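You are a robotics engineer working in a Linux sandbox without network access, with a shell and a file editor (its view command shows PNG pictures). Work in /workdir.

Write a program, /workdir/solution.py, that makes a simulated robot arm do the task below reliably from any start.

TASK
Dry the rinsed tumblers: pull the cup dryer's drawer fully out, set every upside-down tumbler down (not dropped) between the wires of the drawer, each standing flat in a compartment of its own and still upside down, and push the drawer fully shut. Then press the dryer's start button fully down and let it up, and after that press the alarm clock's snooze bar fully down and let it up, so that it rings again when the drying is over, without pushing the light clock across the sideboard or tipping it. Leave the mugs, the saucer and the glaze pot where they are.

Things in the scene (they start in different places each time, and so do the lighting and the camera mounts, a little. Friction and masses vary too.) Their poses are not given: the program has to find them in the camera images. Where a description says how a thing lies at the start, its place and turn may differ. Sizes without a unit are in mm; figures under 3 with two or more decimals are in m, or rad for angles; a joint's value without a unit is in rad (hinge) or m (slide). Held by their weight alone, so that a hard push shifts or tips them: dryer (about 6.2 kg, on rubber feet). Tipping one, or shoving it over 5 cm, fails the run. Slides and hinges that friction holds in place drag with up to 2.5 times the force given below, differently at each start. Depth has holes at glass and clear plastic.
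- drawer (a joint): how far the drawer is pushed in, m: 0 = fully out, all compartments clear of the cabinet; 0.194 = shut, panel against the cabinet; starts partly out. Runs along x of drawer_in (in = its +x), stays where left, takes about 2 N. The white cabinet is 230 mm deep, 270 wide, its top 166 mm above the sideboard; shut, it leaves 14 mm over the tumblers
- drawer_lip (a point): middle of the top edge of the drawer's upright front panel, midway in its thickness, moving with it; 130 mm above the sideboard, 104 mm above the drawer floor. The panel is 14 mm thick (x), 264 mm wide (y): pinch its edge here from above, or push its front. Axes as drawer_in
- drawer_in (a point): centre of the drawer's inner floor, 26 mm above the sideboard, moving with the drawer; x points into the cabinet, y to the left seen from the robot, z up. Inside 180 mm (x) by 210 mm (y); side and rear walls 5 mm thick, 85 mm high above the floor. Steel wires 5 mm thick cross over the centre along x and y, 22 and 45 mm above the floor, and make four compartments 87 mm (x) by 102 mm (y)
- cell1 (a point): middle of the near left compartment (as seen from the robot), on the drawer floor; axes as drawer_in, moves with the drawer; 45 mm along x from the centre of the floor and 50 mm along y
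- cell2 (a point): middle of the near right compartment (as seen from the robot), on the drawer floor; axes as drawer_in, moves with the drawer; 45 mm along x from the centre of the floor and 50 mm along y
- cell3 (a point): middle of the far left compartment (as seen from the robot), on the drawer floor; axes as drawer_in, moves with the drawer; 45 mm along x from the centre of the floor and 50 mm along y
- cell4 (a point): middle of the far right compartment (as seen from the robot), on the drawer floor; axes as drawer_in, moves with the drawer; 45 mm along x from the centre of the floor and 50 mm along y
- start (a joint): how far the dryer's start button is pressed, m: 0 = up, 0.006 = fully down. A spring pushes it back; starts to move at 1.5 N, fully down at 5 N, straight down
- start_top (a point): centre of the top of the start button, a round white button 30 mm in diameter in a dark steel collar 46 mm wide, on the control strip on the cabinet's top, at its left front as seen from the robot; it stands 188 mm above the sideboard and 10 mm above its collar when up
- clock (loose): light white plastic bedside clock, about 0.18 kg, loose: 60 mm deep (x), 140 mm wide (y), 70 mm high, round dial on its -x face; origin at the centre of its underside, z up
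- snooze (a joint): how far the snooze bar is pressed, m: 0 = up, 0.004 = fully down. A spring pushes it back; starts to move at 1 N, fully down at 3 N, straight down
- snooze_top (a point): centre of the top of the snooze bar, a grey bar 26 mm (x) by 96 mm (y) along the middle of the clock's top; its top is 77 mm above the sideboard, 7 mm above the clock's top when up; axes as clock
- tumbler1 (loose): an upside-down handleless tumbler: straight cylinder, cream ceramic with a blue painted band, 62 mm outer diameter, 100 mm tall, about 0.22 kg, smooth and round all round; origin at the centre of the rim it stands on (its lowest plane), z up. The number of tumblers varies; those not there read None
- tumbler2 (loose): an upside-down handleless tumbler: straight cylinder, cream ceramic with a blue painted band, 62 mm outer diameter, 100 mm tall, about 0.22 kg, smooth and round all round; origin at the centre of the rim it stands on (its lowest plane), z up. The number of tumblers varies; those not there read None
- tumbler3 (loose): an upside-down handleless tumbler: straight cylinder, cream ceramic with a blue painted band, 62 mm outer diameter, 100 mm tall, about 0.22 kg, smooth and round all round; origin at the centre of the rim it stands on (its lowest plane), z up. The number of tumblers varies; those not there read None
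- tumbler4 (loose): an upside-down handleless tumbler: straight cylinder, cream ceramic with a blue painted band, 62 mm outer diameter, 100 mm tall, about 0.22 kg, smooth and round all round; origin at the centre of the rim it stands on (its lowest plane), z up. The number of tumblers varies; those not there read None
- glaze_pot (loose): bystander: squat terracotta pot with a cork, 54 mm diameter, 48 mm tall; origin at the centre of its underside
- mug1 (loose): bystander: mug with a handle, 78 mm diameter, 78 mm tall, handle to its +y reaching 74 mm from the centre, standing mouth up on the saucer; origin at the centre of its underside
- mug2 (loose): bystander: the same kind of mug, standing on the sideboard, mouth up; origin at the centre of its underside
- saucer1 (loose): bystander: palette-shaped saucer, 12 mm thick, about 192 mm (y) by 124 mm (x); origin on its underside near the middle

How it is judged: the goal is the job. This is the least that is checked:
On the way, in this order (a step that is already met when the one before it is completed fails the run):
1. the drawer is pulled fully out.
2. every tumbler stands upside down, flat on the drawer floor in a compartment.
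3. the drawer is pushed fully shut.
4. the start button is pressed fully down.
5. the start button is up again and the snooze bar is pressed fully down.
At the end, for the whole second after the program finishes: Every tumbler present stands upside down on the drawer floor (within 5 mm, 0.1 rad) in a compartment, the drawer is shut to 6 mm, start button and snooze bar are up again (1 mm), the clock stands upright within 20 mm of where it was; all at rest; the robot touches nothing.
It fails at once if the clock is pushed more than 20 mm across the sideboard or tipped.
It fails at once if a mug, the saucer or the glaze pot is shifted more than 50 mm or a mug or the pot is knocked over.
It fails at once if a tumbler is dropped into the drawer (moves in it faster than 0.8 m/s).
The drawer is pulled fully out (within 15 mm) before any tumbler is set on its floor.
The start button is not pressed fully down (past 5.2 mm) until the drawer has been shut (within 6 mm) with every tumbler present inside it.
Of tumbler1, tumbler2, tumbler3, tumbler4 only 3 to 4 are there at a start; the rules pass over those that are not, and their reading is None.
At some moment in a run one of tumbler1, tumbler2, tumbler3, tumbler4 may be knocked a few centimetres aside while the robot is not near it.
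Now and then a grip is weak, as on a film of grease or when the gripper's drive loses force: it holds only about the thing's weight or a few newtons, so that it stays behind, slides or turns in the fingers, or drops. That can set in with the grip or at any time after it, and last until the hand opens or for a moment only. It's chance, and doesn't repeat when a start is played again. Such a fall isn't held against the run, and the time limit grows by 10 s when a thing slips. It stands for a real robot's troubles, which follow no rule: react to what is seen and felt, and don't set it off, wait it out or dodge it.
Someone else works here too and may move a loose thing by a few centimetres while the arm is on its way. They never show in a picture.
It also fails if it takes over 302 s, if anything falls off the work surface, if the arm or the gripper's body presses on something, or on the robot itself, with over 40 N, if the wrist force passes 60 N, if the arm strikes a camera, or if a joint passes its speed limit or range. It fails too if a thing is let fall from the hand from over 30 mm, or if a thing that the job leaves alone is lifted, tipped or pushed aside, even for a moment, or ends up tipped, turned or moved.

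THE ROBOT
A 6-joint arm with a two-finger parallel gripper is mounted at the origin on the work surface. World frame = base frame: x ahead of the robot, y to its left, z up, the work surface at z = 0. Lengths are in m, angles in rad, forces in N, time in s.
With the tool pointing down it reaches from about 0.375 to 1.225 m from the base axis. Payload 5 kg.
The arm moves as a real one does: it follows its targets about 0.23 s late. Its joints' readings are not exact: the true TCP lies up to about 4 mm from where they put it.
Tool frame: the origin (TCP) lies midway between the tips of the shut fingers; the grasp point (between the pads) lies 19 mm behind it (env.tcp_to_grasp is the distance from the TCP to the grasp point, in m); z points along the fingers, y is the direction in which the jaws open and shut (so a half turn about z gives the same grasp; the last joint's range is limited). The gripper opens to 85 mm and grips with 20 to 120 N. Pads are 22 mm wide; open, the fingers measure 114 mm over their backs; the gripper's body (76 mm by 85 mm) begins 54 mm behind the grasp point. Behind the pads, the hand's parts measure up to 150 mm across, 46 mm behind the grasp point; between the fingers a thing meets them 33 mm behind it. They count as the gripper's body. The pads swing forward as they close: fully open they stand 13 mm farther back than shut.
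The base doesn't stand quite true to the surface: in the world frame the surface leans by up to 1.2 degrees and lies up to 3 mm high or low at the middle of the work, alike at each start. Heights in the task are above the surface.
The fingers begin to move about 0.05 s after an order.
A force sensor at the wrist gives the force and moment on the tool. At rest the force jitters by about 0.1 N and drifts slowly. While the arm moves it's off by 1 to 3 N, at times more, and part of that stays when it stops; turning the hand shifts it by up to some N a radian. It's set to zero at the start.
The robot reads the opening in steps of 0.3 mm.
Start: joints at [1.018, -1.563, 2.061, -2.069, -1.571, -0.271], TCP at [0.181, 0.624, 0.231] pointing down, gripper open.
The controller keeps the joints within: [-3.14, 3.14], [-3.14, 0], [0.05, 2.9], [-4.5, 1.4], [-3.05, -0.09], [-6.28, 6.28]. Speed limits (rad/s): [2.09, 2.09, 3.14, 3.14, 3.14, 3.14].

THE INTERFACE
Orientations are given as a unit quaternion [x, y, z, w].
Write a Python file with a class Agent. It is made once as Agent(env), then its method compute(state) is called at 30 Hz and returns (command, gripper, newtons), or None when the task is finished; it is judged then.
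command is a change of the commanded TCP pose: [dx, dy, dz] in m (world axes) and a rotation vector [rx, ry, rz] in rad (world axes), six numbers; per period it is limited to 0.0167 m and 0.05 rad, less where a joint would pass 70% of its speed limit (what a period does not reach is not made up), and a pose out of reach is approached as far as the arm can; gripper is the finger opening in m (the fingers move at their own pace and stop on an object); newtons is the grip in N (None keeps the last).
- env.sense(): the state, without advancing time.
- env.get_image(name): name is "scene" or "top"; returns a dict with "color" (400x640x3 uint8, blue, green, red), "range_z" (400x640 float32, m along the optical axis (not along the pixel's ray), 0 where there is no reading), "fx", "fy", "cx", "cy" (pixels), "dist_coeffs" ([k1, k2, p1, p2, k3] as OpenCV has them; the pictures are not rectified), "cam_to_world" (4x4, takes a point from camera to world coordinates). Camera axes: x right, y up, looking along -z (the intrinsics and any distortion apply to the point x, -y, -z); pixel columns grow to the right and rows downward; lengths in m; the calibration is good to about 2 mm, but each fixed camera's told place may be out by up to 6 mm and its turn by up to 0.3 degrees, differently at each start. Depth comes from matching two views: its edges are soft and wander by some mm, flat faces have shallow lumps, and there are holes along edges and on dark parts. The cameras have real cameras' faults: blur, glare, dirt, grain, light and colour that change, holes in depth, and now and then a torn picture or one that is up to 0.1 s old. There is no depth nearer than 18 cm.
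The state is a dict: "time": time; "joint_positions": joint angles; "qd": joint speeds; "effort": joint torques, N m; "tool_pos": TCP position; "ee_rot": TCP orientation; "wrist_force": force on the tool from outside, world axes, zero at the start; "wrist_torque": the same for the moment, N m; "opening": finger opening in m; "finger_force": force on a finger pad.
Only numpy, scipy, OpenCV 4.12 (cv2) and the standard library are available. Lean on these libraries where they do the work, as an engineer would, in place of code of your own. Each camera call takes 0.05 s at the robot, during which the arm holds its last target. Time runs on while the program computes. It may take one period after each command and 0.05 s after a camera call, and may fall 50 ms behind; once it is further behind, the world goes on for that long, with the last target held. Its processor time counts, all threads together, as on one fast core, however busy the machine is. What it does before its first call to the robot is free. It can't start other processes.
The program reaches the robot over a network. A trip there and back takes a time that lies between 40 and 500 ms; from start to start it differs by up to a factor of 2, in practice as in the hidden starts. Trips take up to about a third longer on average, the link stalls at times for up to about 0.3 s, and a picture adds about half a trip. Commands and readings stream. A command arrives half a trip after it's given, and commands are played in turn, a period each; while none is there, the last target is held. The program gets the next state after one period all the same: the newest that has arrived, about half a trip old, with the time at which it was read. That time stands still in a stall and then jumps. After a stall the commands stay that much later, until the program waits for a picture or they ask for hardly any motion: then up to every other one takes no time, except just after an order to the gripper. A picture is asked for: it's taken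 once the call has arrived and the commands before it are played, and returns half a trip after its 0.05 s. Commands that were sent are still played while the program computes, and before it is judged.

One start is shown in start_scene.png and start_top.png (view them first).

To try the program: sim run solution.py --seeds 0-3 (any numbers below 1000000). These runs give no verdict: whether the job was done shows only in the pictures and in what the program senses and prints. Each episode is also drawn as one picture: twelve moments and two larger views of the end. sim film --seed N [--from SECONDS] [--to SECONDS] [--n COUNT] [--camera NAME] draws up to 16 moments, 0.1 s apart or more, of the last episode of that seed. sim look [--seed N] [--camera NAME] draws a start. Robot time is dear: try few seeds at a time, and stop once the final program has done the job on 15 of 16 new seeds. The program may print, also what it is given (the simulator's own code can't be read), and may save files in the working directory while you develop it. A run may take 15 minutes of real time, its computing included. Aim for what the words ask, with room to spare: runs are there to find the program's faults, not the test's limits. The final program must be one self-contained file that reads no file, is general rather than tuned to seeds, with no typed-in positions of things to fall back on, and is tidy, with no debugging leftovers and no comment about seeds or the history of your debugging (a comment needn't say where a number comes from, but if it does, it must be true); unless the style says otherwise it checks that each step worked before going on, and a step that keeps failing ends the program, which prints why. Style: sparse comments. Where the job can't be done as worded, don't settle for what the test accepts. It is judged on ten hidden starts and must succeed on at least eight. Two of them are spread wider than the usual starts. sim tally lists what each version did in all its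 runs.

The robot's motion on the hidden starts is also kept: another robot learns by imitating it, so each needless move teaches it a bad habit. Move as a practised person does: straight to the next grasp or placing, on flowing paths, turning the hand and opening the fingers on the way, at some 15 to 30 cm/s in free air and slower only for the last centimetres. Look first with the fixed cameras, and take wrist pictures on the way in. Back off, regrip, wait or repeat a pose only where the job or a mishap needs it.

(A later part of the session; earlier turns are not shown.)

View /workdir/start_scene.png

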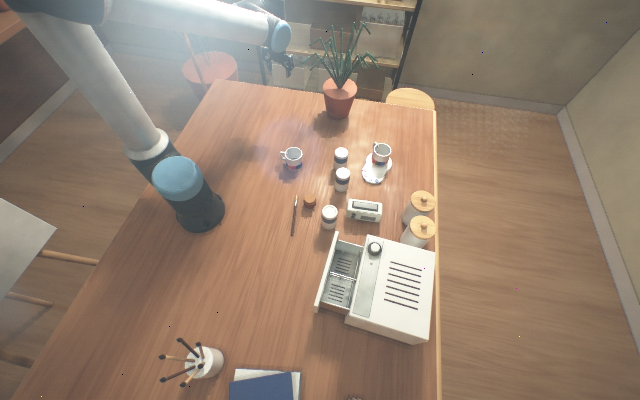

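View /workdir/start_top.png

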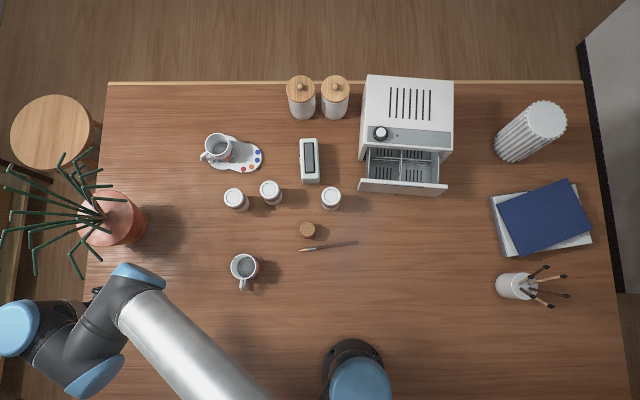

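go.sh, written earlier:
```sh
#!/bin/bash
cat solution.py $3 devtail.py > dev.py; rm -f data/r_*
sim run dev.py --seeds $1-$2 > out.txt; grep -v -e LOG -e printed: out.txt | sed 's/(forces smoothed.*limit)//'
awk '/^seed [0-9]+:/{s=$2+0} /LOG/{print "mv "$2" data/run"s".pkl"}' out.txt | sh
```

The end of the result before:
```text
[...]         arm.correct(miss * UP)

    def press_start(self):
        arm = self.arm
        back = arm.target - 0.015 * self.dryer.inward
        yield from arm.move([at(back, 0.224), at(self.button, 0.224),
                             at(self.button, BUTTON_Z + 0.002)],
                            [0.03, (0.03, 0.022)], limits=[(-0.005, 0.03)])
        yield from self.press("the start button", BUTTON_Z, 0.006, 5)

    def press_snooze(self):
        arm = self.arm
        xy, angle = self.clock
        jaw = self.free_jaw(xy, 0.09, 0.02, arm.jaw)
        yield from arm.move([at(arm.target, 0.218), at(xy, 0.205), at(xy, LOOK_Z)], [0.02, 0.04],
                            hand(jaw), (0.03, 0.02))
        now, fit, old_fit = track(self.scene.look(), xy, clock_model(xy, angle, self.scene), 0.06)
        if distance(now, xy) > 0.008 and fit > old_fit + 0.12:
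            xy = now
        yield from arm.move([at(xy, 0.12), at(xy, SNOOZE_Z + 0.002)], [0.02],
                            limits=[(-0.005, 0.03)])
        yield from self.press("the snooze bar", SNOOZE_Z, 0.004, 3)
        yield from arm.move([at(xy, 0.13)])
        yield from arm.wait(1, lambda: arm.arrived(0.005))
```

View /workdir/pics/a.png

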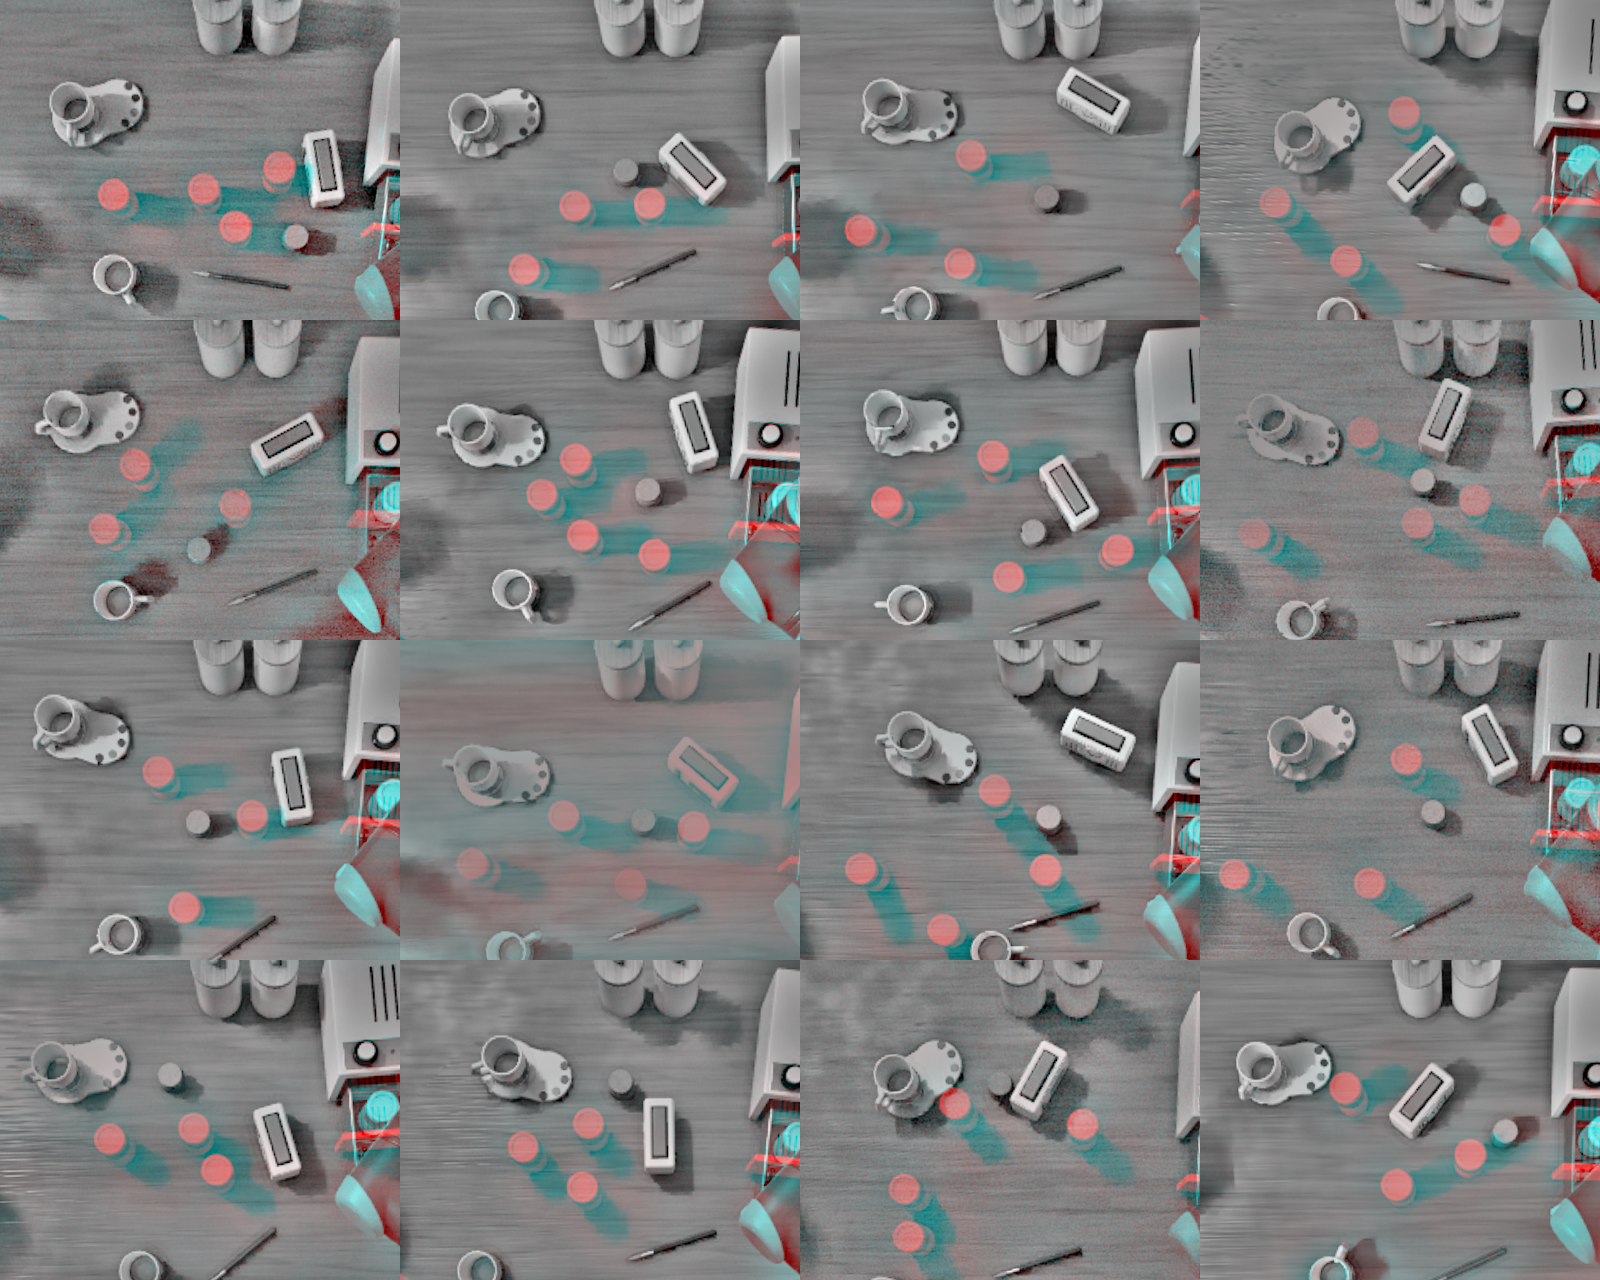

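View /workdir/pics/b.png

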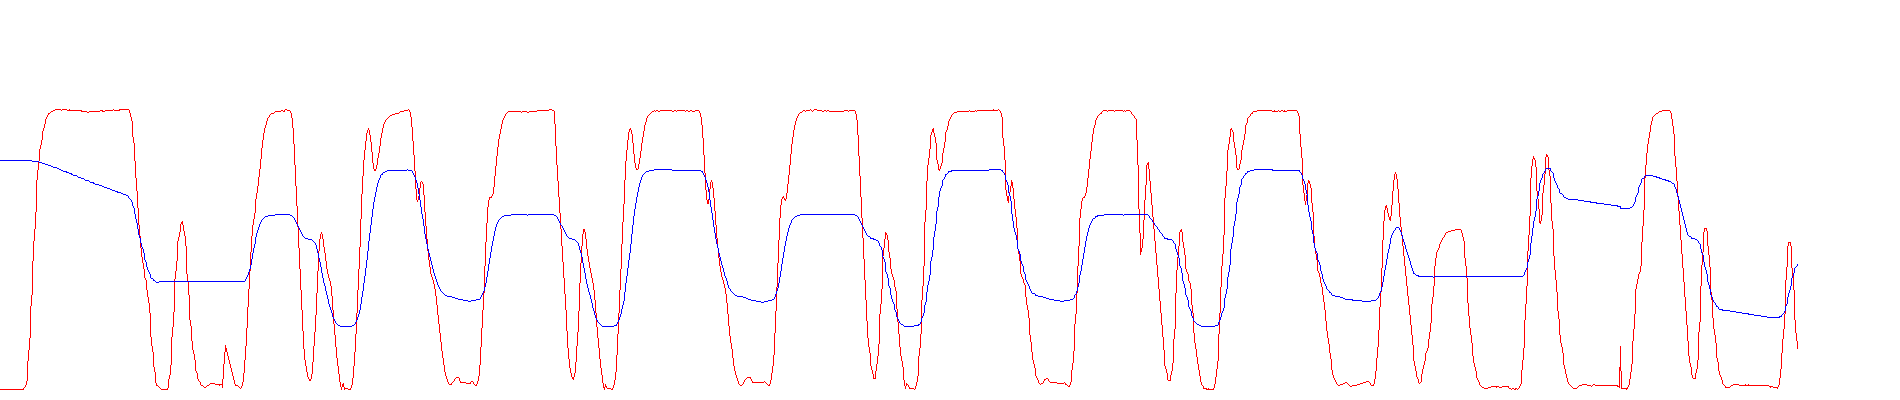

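```bash
cd /workdir; python3 - <<'E'
s=open('solution.py').read()
def rep(a,b):
    global s
    assert s.count(a)==1,(s.count(a),a)
    s=s.replace(a,b)
rep("""            v = np.where(s <= length if length > 0 else s >= s[-1] + length, np.minimum(v, limit), v)
""","""            stretch = s <= length if length > 0 else s >= s[-1] + length
            v[stretch] = np.minimum(v[stretch], limit)
""")
rep("""    for centre, length, width, angle, area in blobs(fused_surface(cameras, CLOCK_Z, GRID) > 0, 0.005):
""","""    tops = fused_surface(cameras, CLOCK_Z, GRID) > 0
    for centre, length, width, angle, area in blobs(tops, 0.005):
""")
rep("""    def track_tumbler(self, xy, reach):
        return track(self.scene.look(), xy, tumbler_model(xy, self.scene), reach, self.loose)
""",'''    def shift_of(self, xy, others):
        """How far a tumbler has moved, by the latest scene picture; None if it is gone."""
        now, fit, old_fit = track(self.scene, xy, tumbler_model(xy, self.scene), 0.075, others)
        if fit < 0.25 and old_fit < -0.15:
            return None
        if fit < max(0.25, old_fit + 0.08) or (old_fit > 0.35 and distance(now, xy) > 0.03):
            return np.zeros(2)
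        # A small difference is partly the error of this half-hidden view.
        return (now - xy) * np.interp(distance(now, xy), [0.004, 0.015], [0, 1])
''')
rep("""        xy, fit, _ = self.track_tumbler(self.picked, 0.04)
""","""        model = tumbler_model(self.picked, self.scene)
        xy, fit, _ = track(self.scene.look(), self.picked, model, 0.04, self.loose)
""")
a=s.index("        now, fit, old_fit = self.track_tumbler");b=s.index("        self.learn_y_error()")
s=s[:a]+'''        self.scene.look()
        self.picked, shift = xy, self.shift_of(xy, self.loose)
        if shift is None:
            return False
        self.picked = xy = xy + shift
        if self.follow_neighbours(xy) or shift.any():
            jaw = self.free_jaw(xy, 0, 0.058, jaw)
'''+s[b:]
rep("    def pick(self",'''    def follow_neighbours(self, xy):
        """Update the tumblers close to xy; True if one of them has moved."""
        moved = False
        for i, other in enumerate(self.loose):
            if distance(other, xy) < 0.15:
                shift = self.shift_of(other, [xy, *self.loose[:i], *self.loose[i + 1:]])
                if shift is not None and shift.any():
                    self.loose[i], moved = other + shift, True
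        return moved

    def pick(self''')
rep("[LIP_OUT, -0.1]","[LIP_OUT, -0.07]")
rep("FLOOR_Z + GRIP_Z + 0.003","FLOOR_Z + GRIP_Z + 0.001")
rep("(-0.004, 0.03)], stop","(-0.003, 0.03)], stop")
rep("""        yield from arm.move([at(xy, 0.12), at(xy, SNOOZE_Z + 0.002)], [0.02],
                            limits=[(-0.005, 0.03)])""","""        yield from arm.move([at(xy, 0.12), at(xy, SNOOZE_Z)], [0.02], limits=[(-0.005, 0.03)])""")
rep("BUTTON_Z + 0.002","BUTTON_Z + 0.001")
rep("        self.width, self.newtons = OPEN, 25.0","        self.width = OPEN");rep("self.width, self.newtons","self.width, GRIP_FORCE")
rep("OPEN, PAD = 0.085, 0.022","OPEN, PAD, GRIP_FORCE = 0.085, 0.022, 25.0")
rep("""            if until():
                return True
            yield self.command()
        return until()
""","""            if until():
                break
            yield self.command()
""")
open('solution.py','w').write(s)
E
cat > slip.py <<'E'

_A0 = Agent
class Agent(_A0):
    n = 0
    def compute(s, st):
        out = super().compute(st)
        a = s.arm
        if out and s.n == 0 and a.width == 0 and a.squeeze > 10: s.n = 1
        if out and 0 < s.n < 30:
            s.n += 1
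            if s.n > 9: return out[0], max(out[1], .04), out[2]
        if s.filled: print('cell', s.dryer.local(a.position[:2])); return None
        return out
E
./go.sh 8 8 slip.py; python3 lg.py 8 5 14 12
```

```text
seed 8: ran (19.81 s, 0.07 s of it while the program computed)
  peaks : {'wrist_N': 36.64, 'joint_speed': 0.58}; upsets: ['tumbler1 was moved 16 mm at 13.0 s', 'tumbler4 knocked at 14.0 s']
    cell [-0.173 -0.048]
seed 8 drawn, picture: /workdir/pics/film_44_8.png
1 run
5.34 open_drawer/pull/move [ 518.9 -233.4  108.5] [-4.6 -0.3 -0.4] [-2.2  4.2  9.9] 13.4 29.4
5.74 open_drawer/pull/move [ 518.6 -233.4  108.5] [-71.6  -4.8  -0.4] [4.4 4.9 6. ] 13.4 28.9
6.15 open_drawer/ease_off [ 473.2 -236.8  108.3] [-35.1  -2.1  -0.2] [ 5.8  0.6 -4.2] 39.9 2.2
7.23 open_drawer/move [ 478.3 -236.2  108.2] [ 0.5  0.1 31.9] [-2.  -1.6  0.8] 84.9 1.4
7.62 open_drawer/move [ 478.9 -236.4  142.6] [-28.7  -1.6  40.1] [ 1.5 -0.3 -1.1] 73.9 0.0
8.03 open_drawer/move [ 454.1 -238.4  175.6] [-10.2  -0.1 -54.1] [0.5 0.2 1.3] 45.0 0.0
8.43 open_drawer/grip [ 444.4 -238.6  124.3] [ -0.5   0.2 -16.9] [ 0.8  0.2 -0.4] 45.0 0.0
8.83 open_drawer/pull/move [ 443.8 -238.4  108. ] [-0.6 -0.1  0.1] [15.3  3.6  4. ] 13.4 28.4
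9.23 open_drawer/pull/move [ 440.5 -238.7  108.1] [-23.1  -1.6  -0. ] [ 5.2  0.5 -3.2] 13.4 29.6
9.62 open_drawer/pull/creep [ 419.4 -240.1  108.1] [-2.7 -0.1 -0. ] [ 3.8 -1.3 -3.1] 13.4 29.5
10.03 open_drawer/pull/creep [ 416.5 -240.3  108.1] [-2.4 -0.1 -0. ] [ 4.1 -1.6 -3.2] 13.4 29.5
10.43 open_drawer/pull/creep [ 414.3 -240.5  108.1] [-2.4 -0.1 -0. ] [ 4.1 -1.6 -2.9] 13.4 29.5
10.82 open_drawer/pull/creep [ 412.  -240.6  108.1] [-2.4 -0.1 -0. ] [ 4.  -1.6 -3.2] 13.4 29.5
11.02 open_drawer/pull/creep [ 411.  -240.7  108.1] [-2.4 -0.1 -0. ] [ 4.2 -1.6 -3.2] 13.4 29.5
12.02 load_drawer/pick/move [ 411.6 -240.6  109.1] [ 1.3  8.3 50.2] [ 1.2 -0.5 -0.6] 78.7 0.0
12.41 load_drawer/pick/move [ 414.2 -228.4  154.1] [13.  94.4 20.9] [ 0.9 -2.7  0.4] 84.9 0.0
12.81 load_drawer/pick/move [ 427.7 -138.8  174.3] [ 13.4 101.  -17.9] [0.4 0.2 0.8] 84.9 0.0
13.49 load_drawer/pick/move [441.8 -33.5 141.9] [  7.2   9.9 -16.1] [-0.8  0.8 -0.2] 84.9 0.0
13.90 load_drawer/pick/move [449.2 -24.3 120.7] [  2.8   4.3 -49.1] [-0.3  1.7  0.6] 84.9 0.0
```

```bash
cd /workdir; python3 - <<'E'
s=open('solution.py').read()
a="""                return
            self.lip = """
assert a in s
open('solution.py','w').write(s.replace(a,"""                return
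            yield from arm.wait(0.3)
            self.lip = """))
E
sim run solution.py --seeds 100-107 | sed 's/(forces smoothed.*limit)//' | grep -v printed:
```

```text
seed 100: ran (55.13 s, 0.1 s of it while the program computed)
  peaks : {'wrist_N': 37.38, 'joint_speed': 0.39}; upsets: ['tumbler4 knocked at 7.1 s']
    Done: 4 tumblers are drying and the clock is snoozed.
seed 101: ran (56.52 s, 0.12 s of it while the program computed)
  peaks : {'wrist_N': 32.9, 'joint_speed': 0.4}; upsets: ['tumbler1 knocked at 26.5 s']
    Done: 4 tumblers are drying and the clock is snoozed.
seed 102: ran (44.38 s, 0.1 s of it while the program computed)
  peaks : {'wrist_N': 26.37, 'joint_speed': 0.41}; upsets: ['tumbler1 was moved 26 mm at 3.2 s', 'tumbler2 knocked at 9.4 s']
    Done: 3 tumblers are drying and the clock is snoozed.
seed 103: ran (45.47 s, 0.12 s of it while the program computed)
  peaks : {'wrist_N': 29.02, 'joint_speed': 0.52}; upsets: ['tumbler1 was moved 18 mm at 2.9 s', 'tumbler2 knocked at 24.2 s']
    Done: 3 tumblers are drying and the clock is snoozed.
seed 104: ran (54.74 s, 0.08 s of it while the program computed)
  peaks : {'wrist_N': 29.6, 'joint_speed': 0.56}; upsets: ['tumbler1 knocked at 25.3 s']
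    A tumbler slipped or was missed.
    Done: 4 tumblers are drying and the clock is snoozed.
seed 105: ran (58.84 s, 0.08 s of it while the program computed)
  peaks : {'wrist_N': 30.92, 'joint_speed': 0.45}; upsets: ['tumbler1 was moved 29 mm at 9.8 s', 'tumbler2 knocked at 25.3 s']
    Done: 4 tumblers are drying and the clock is snoozed.
seed 106: ran (60.78 s, 0.06 s of it while the program computed)
  peaks : {'wrist_N': 28.38, 'joint_speed': 0.35}; upsets: ['tumbler2 knocked at 39.2 s']
    A tumbler slipped or was missed.
    A tumbler slipped or was missed.
    Done: 4 tumblers are drying and the clock is snoozed.
seed 107: ran (47.98 s, 0.07 s of it while the program computed)
  peaks : {'wrist_N': 32.47, 'joint_speed': 0.4}; upsets: ['tumbler3 knocked at 44.6 s']
    Done: 3 tumblers are drying and the clock is snoozed.
seed 100 drawn, picture: /workdir/pics/film_52_100.png
seed 101 drawn, picture: /workdir/pics/film_52_101.png
seed 102 drawn, picture: /workdir/pics/film_52_102.png
seed 103 drawn, picture: /workdir/pics/film_52_103.png
seed 104 drawn, picture: /workdir/pics/film_52_104.png
seed 105 drawn, picture: /workdir/pics/film_52_105.png
seed 106 drawn, picture: /workdir/pics/film_52_106.png
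seed 107 drawn, picture: /workdir/pics/film_52_107.png
8 run
```

```bash
cd /workdir; sim run solution.py --seeds 108-115 | sed 's/(forces smoothed.*limit)//' | grep -v -e printed: -e drawn; python3 - <<'E'
import cv2,glob,numpy as np
t=[cv2.imread(glob.glob(f'pics/film_*_{s}.png')[0])[770:1110,740:1140] for s in range(100,116)]
cv2.imwrite('pics/a.png',np.vstack([np.hstack(t[i:i+4]) for i in range(0,16,4)]))
E
```

View /workdir/pics/a.png

```text
seed 108: ran (55.44 s, 0.08 s of it while the program computed)
  peaks : {'wrist_N': 37.87, 'joint_speed': 0.46}; upsets: ['tumbler1 was moved 27 mm at 17.2 s', 'tumbler2 knocked at 46.9 s']
    Done: 4 tumblers are drying and the clock is snoozed.
seed 109: ran (57.18 s, 0.08 s of it while the program computed)
  peaks : {'wrist_N': 39.45, 'joint_speed': 0.59}
    Done: 4 tumblers are drying and the clock is snoozed.
seed 110: ran (58.01 s, 0.1 s of it while the program computed)
  peaks : {'wrist_N': 35.71, 'joint_speed': 0.39}; upsets: ['tumbler3 knocked at 44.0 s']
    Done: 4 tumblers are drying and the clock is snoozed.
seed 111: ran (47.93 s, 0.08 s of it while the program computed)
  peaks : {'wrist_N': 33.95, 'joint_speed': 0.37}; upsets: ['tumbler1 knocked at 11.2 s']
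    A tumbler slipped or was missed.
    Done: 3 tumblers are drying and the clock is snoozed.
seed 112: ran (57.14 s, 0.07 s of it while the program computed)
  peaks : {'wrist_N': 33.14, 'joint_speed': 0.41}; upsets: ['tumbler1 knocked at 47.8 s']
    Done: 4 tumblers are drying and the clock is snoozed.
seed 113: ran (49.53 s, 0.07 s of it while the program computed)
  peaks : {'wrist_N': 27.41, 'joint_speed': 0.45}
    A tumbler slipped or was missed.
    Done: 3 tumblers are drying and the clock is snoozed.
seed 114: ran (55.81 s, 0.11 s of it while the program computed)
  peaks : {'wrist_N': 28.15, 'joint_speed': 0.49}; upsets: ['tumbler1 knocked at 7.8 s']
    Done: 4 tumblers are drying and the clock is snoozed.
seed 115: ran (56.09 s, 0.08 s of it while the program computed)
  peaks : {'wrist_N': 31.75, 'joint_speed': 0.38}; upsets: ['tumbler1 knocked at 34.6 s']
    Done: 4 tumblers are drying and the clock is snoozed.
8 run
```

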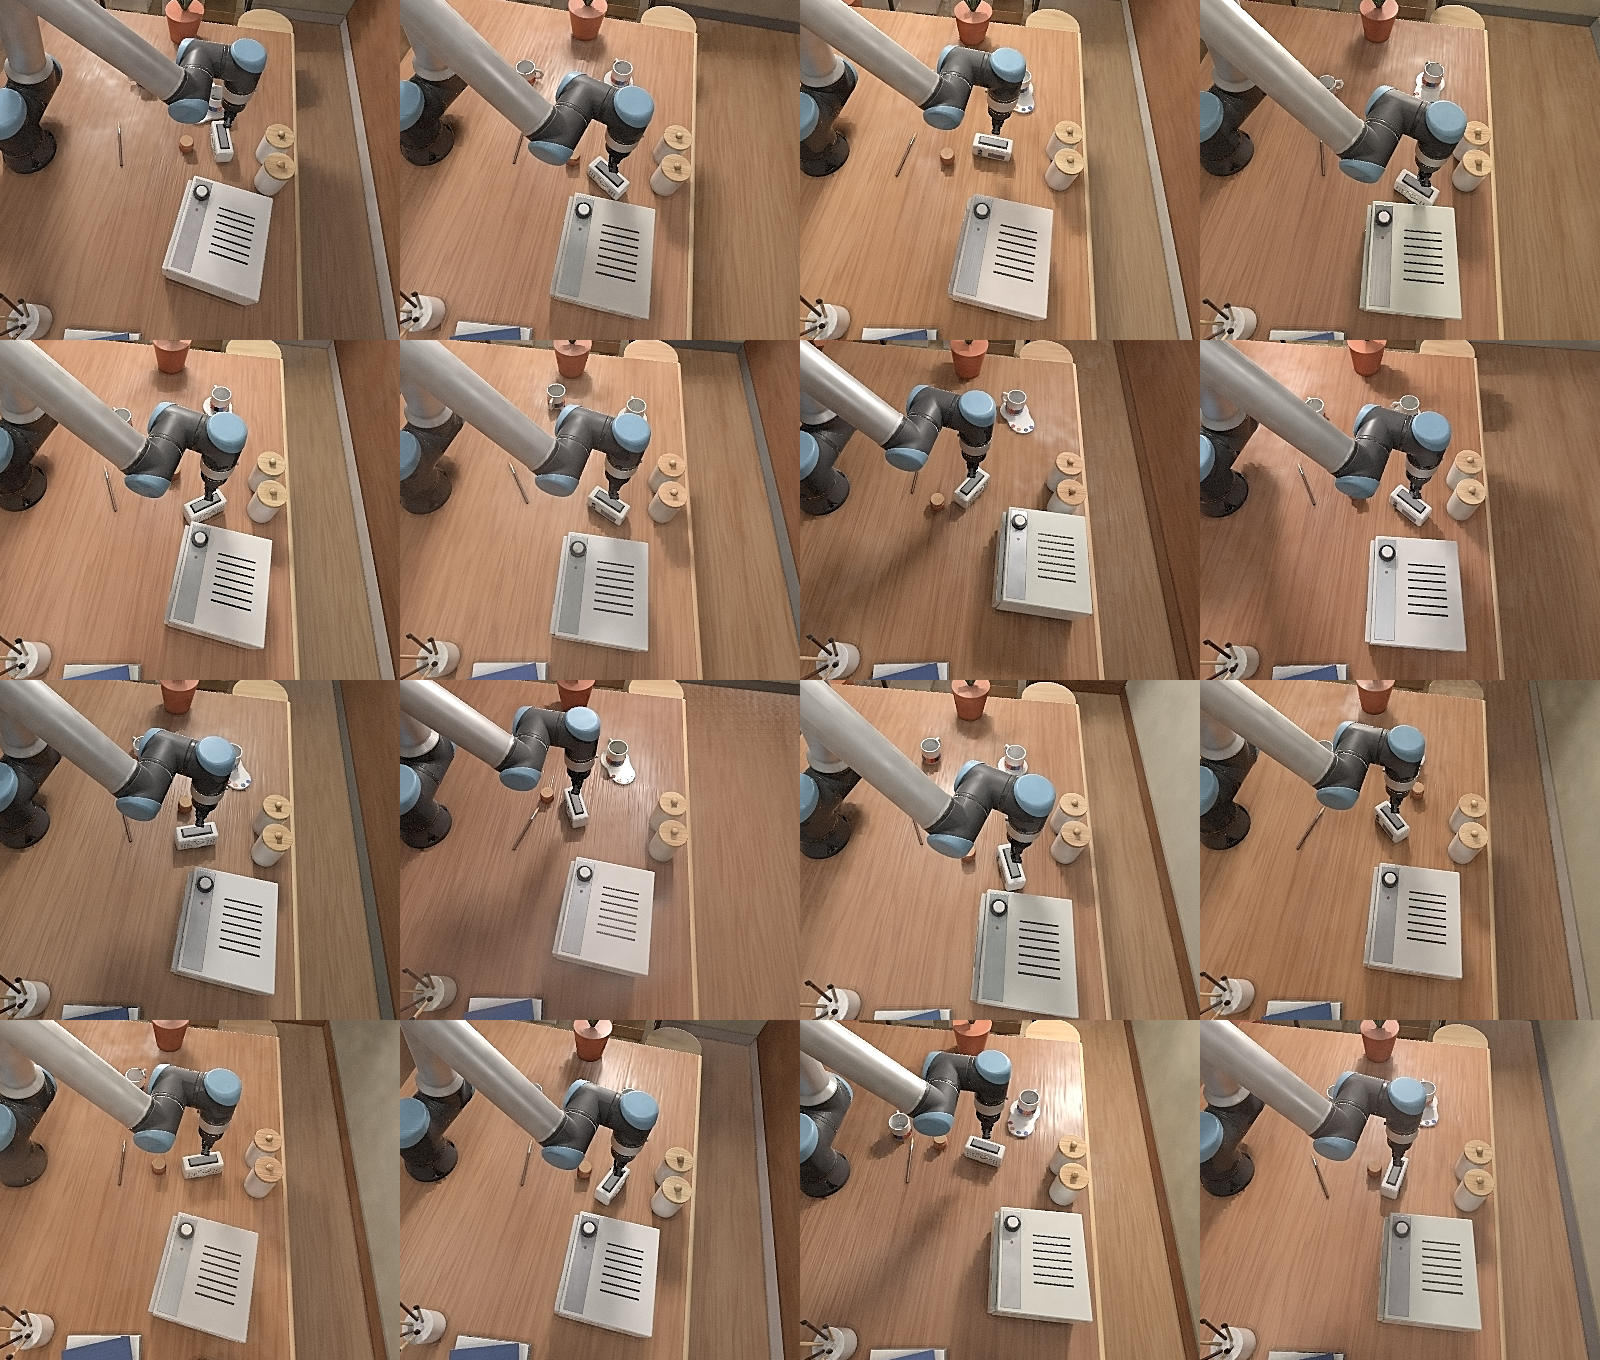

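```bash
cd /workdir; python3 - <<'E'
import cv2,glob,numpy as np
t=[]
for s in range(100,116):
    im=cv2.imread(glob.glob(f'pics/film_*_{s}.png')[0]);t.append(cv2.resize(np.hstack([im[55:205,115:215],im[505:655,115:215]]),None,fx=2.2,fy=2.2,interpolation=cv2.INTER_CUBIC))
cv2.imwrite('pics/a.png',np.vstack([np.hstack(t[i:i+4]) for i in range(0,16,4)]))
E
grep -n -e 'print(' -e '#' -e 'open(' -e seed solution.py; sim tally | tail -15
```

View /workdir/pics/a.png

```text
22:# Dryer frame: origin under the middle of the cabinet, x into it.
29:# Heights of the TCP.
32:EDGE_DROP = 0.013  # soft depth edges outline a top as if it lay this much lower
76:# ---------------------------------------------------------------- seeing
322:# ---------------------------------------------------------------- moving
459:# ---------------------------------------------------------------- the job
472:            print("Stopped:", failure)
482:        print("Done:", self.count, "tumblers are drying and the clock is snoozed.")
510:        # The surface's height is known better beforehand than the cameras can measure it.
561:                print("A tumbler slipped or was missed.")
645:        # A small difference is partly the error of this half-hidden view.
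687:        # One that stands farther off has been knocked since.
version 1, grab.py: 2 runs, on seeds 0-1; peak wrist force 0 N, highest fall 0 mm, largest shift of a thing to be left alone 0 mm
version 2, grab.py: 14 runs, on seeds 2-15; peak wrist force 0 N, highest fall 0 mm, largest shift of a thing to be left alone 0 mm
version 3, dev.py: 2 runs, on seeds 0-1; peak wrist force 60 N, highest fall 0 mm, largest shift of a thing to be left alone 153 mm
version 4, dev.py: 3 runs, on seeds 0-2; peak wrist force 41 N, highest fall 0 mm, largest shift of a thing to be left alone 0 mm
version 5, dev.py: 8 runs, on seeds 2-9; peak wrist force 40 N, highest fall 0 mm, largest shift of a thing to be left alone 0 mm
version 6, dev.py: 10 runs, on seeds 10-19; peak wrist force 76 N, highest fall 0 mm, largest shift of a thing to be left alone 0 mm
version 7, dev.py: 4 runs, on seeds 19-22; peak wrist force 36 N, highest fall 125 mm, largest shift of a thing to be left alone 0 mm
version 8, dev.py: 1 runs, on seeds 8; peak wrist force 37 N, highest fall 0 mm, largest shift of a thing to be left alone 0 mm
version 9, solution.py as it stands: 16 runs, on seeds 100-115; peak wrist force 40 N, highest fall 0 mm, largest shift of a thing to be left alone 8 mm
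```

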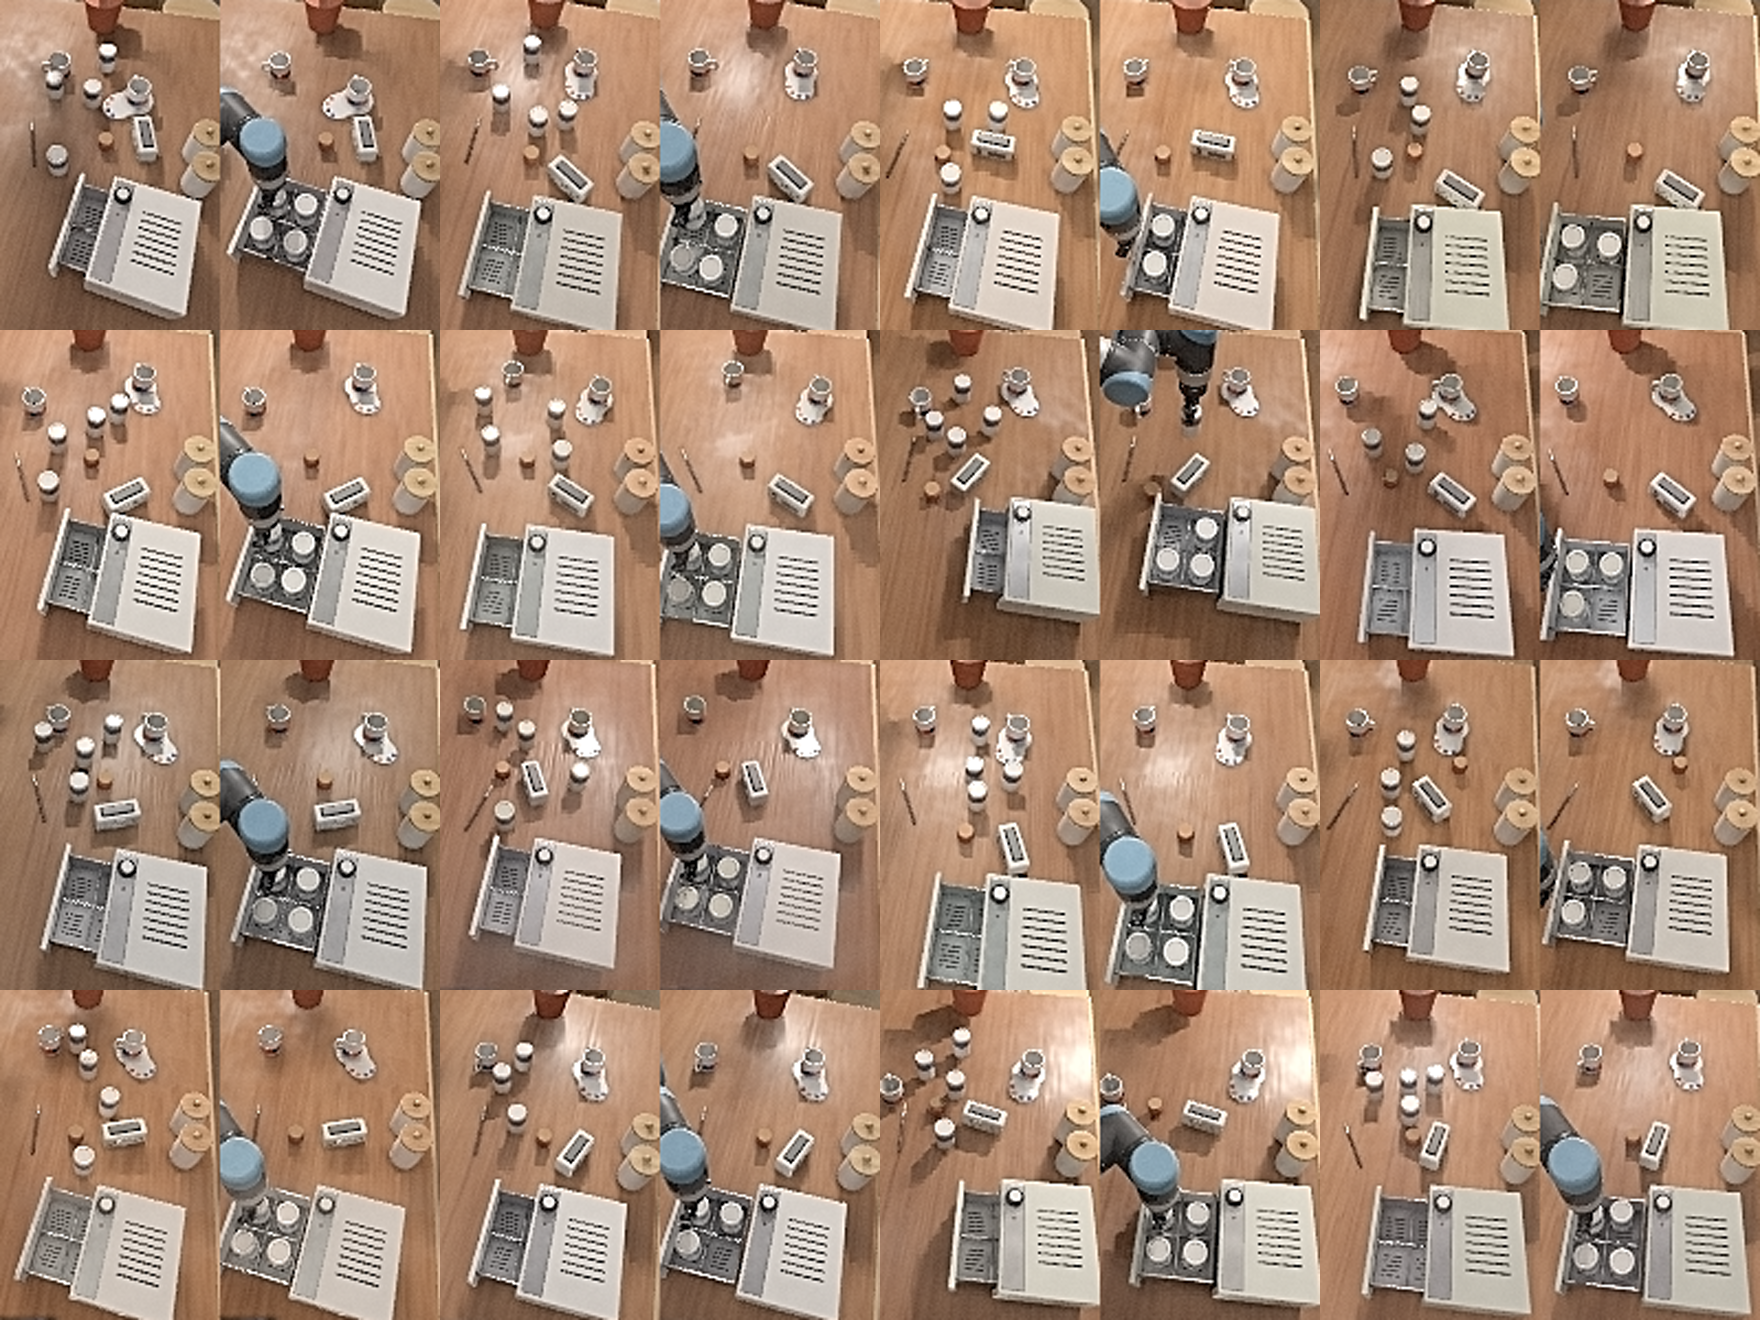

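```bash
cd /workdir; python3 - <<'E'
import cv2,glob,numpy as np
t=[]
for s in range(100,116):
    im=cv2.imread(glob.glob(f'pics/film_*_{s}.png')[0],0);a,b=im[65:150,105:205],im[515:600,105:205];t.append(cv2.resize(np.clip(128+3*(b.astype(int)-a),0,255).astype('u1'),None,fx=4,fy=4,interpolation=cv2.INTER_CUBIC))
cv2.imwrite('pics/a.png',np.vstack([np.hstack(t[i:i+4]) for i in range(0,16,4)]))
E
sim film --seed 106 --from 4 --to 9 --n 4 --camera top
```

View /workdir/pics/a.png

```text
picture: /workdir/pics/part_2_106.png
```

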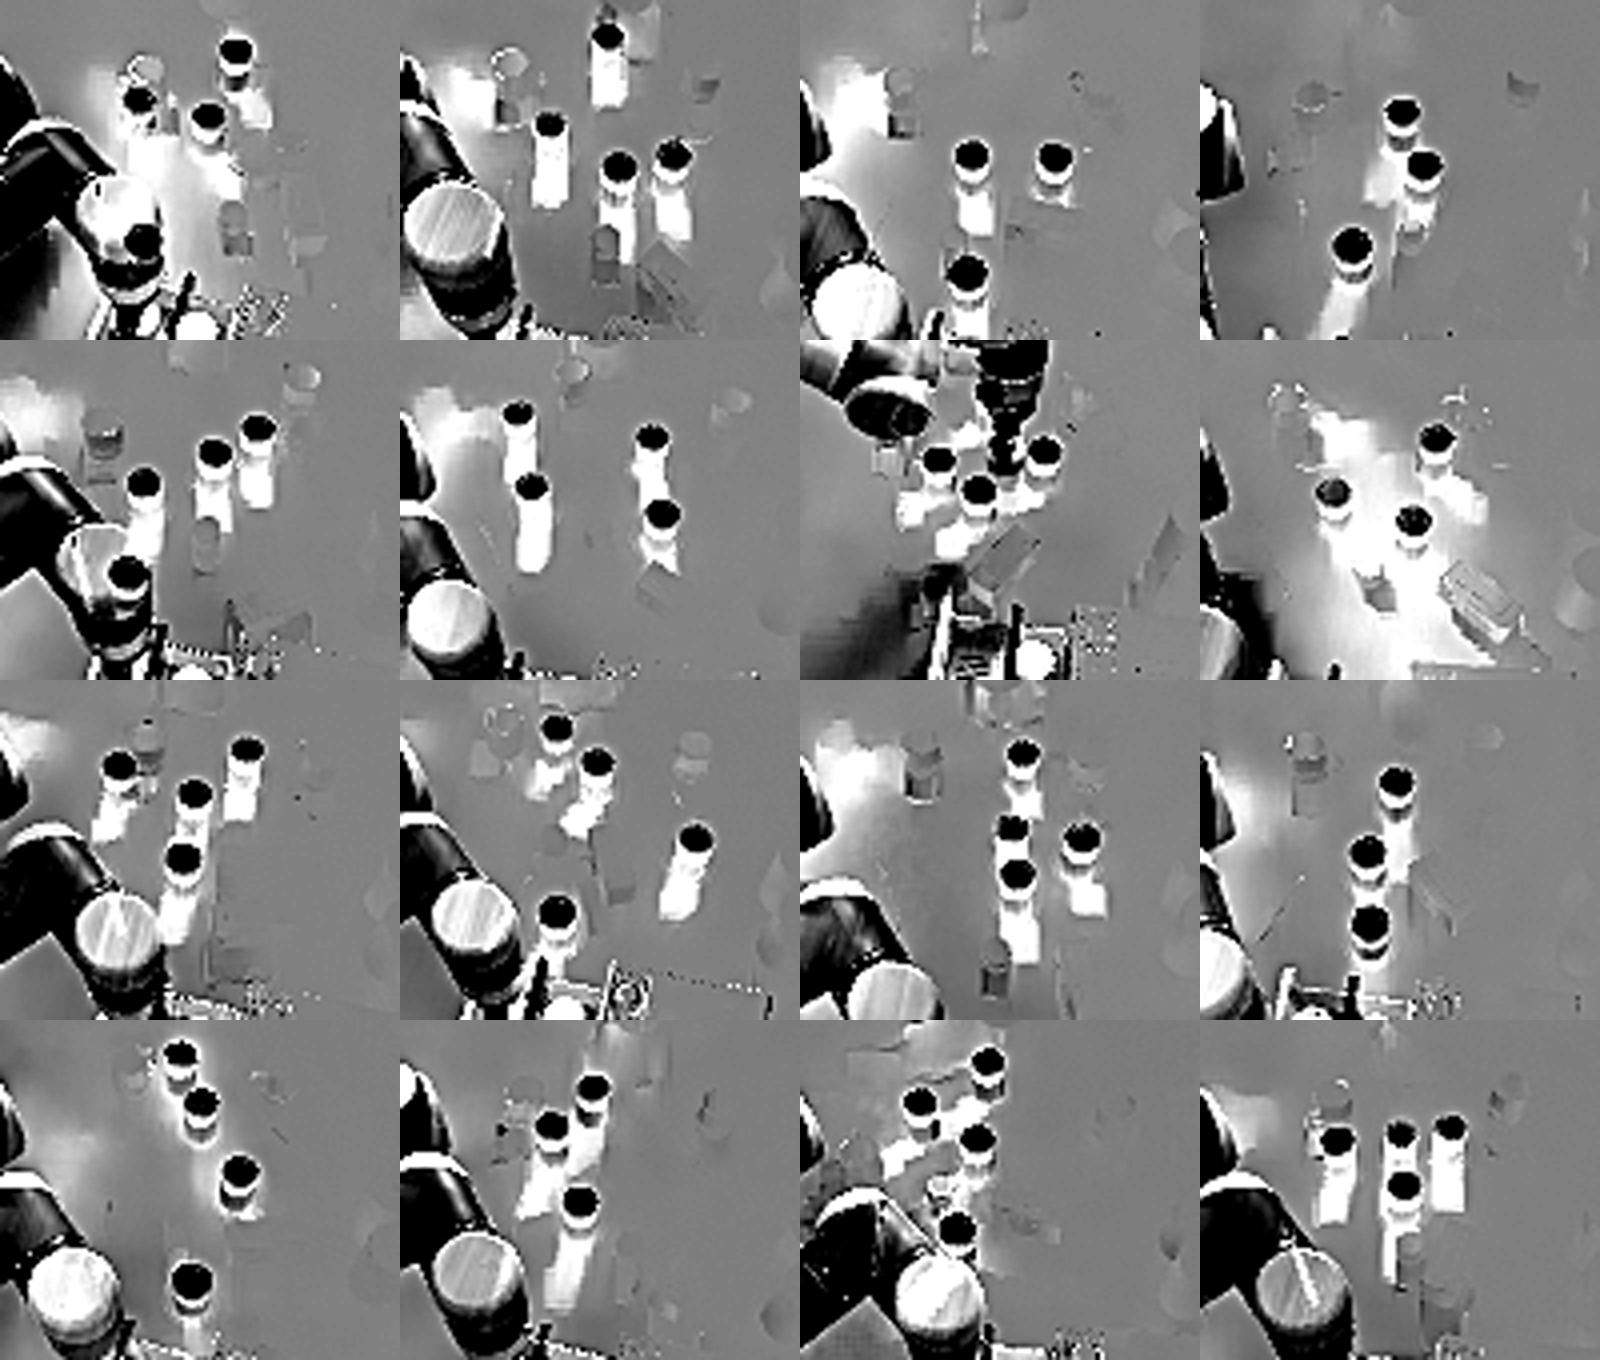

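```bash
cd /workdir; a=$(sim film --seed 114 --from 7.5 --to 8.4 --n 2 --camera top | cut -d' ' -f2); b=$(sim film --seed 106 --from 0 --to 8 --n 2 --camera top| cut -d' ' -f2); python3 - $a $b <<'E'
import cv2,sys,numpy as np
o=[]
for f in sys.argv[1:]:
    im=cv2.imread(f);print(im.shape);o.append(im)
cv2.imwrite('pics/a.png',cv2.resize(np.vstack(o),None,fx=1.5,fy=1.5,interpolation=cv2.INTER_CUBIC))
E
```

View /workdir/pics/a.png

```text
(450, 1200, 3)
(450, 1200, 3)
```

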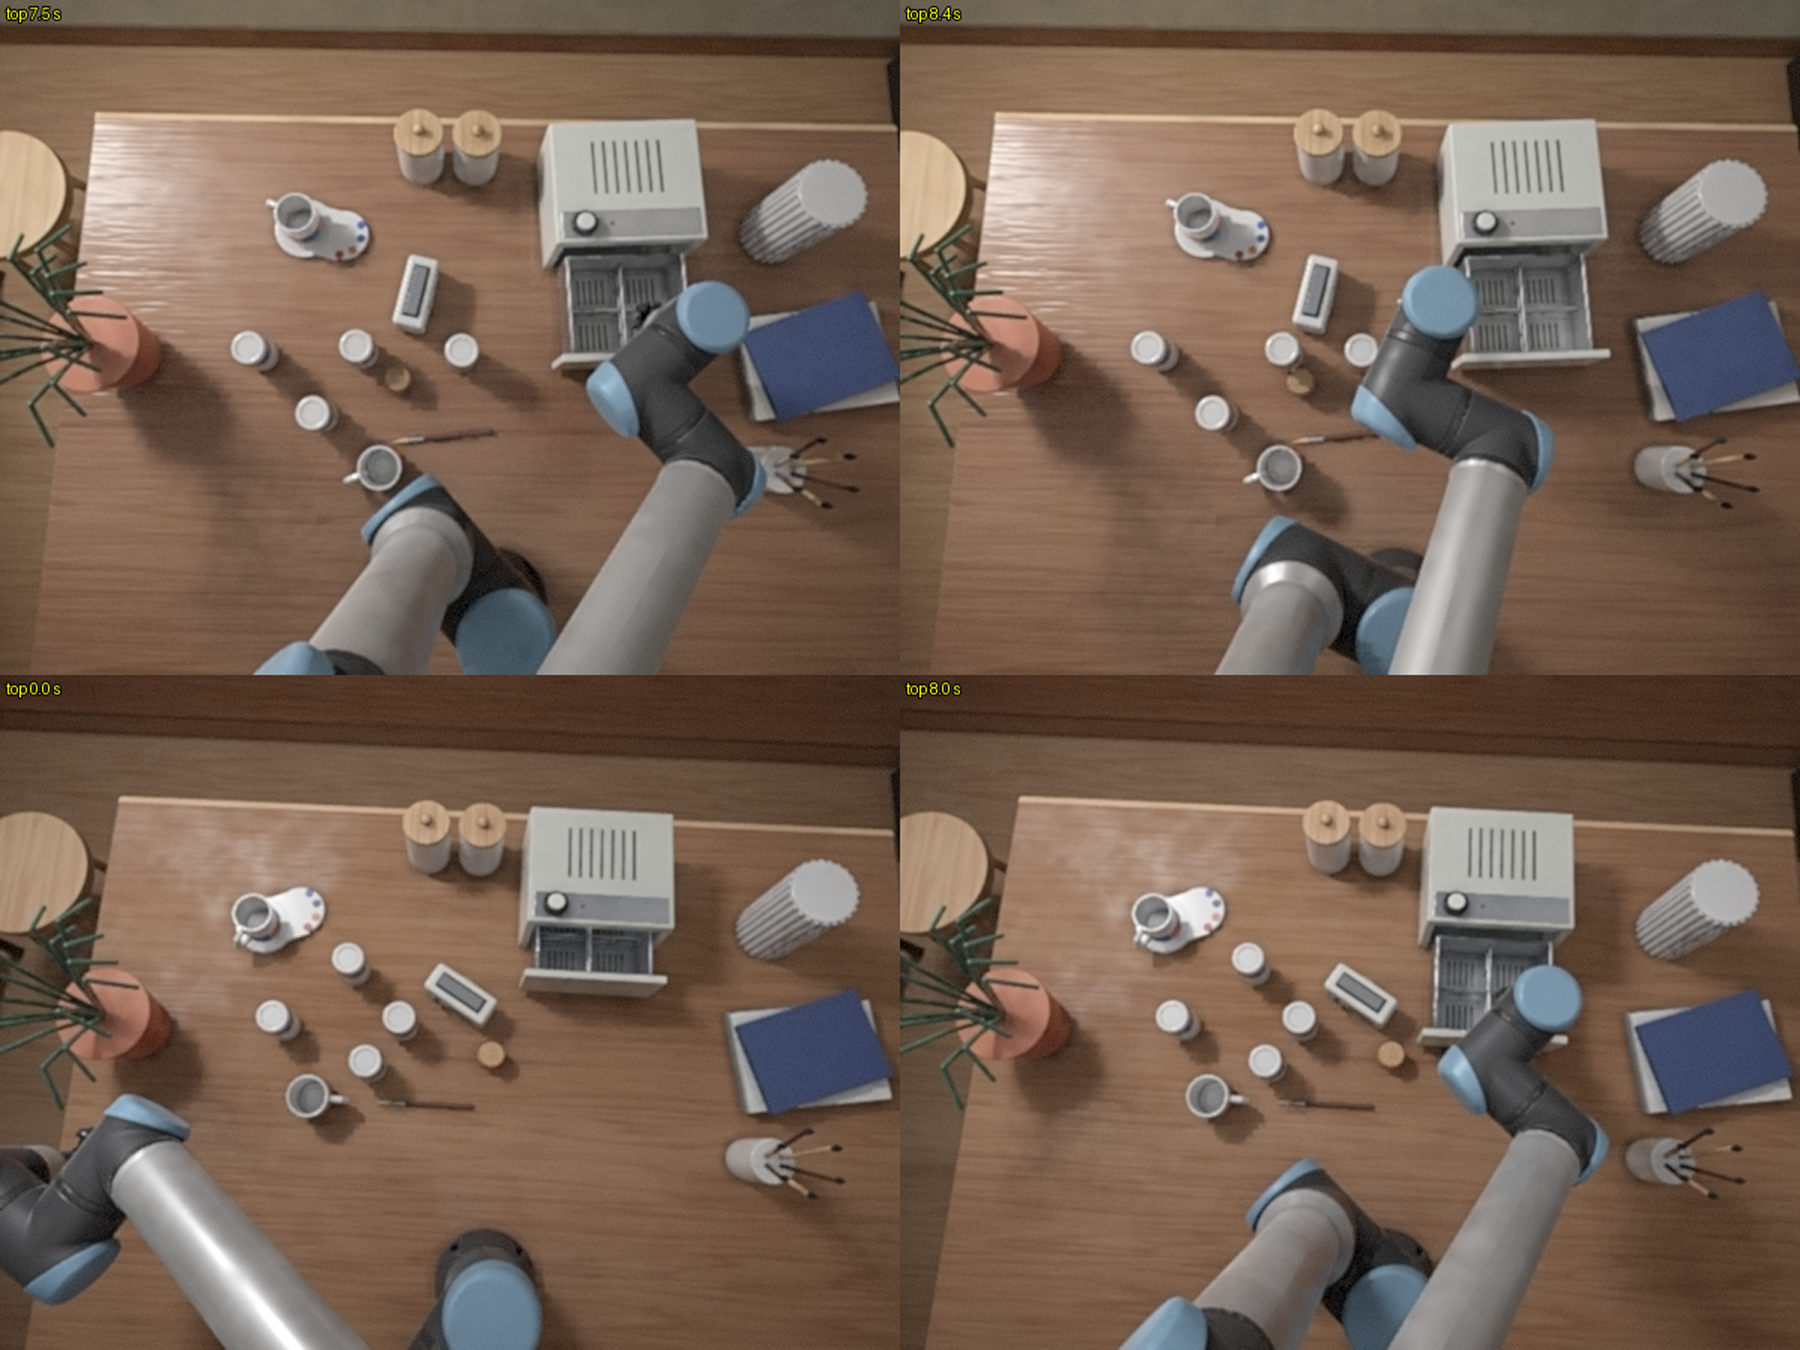

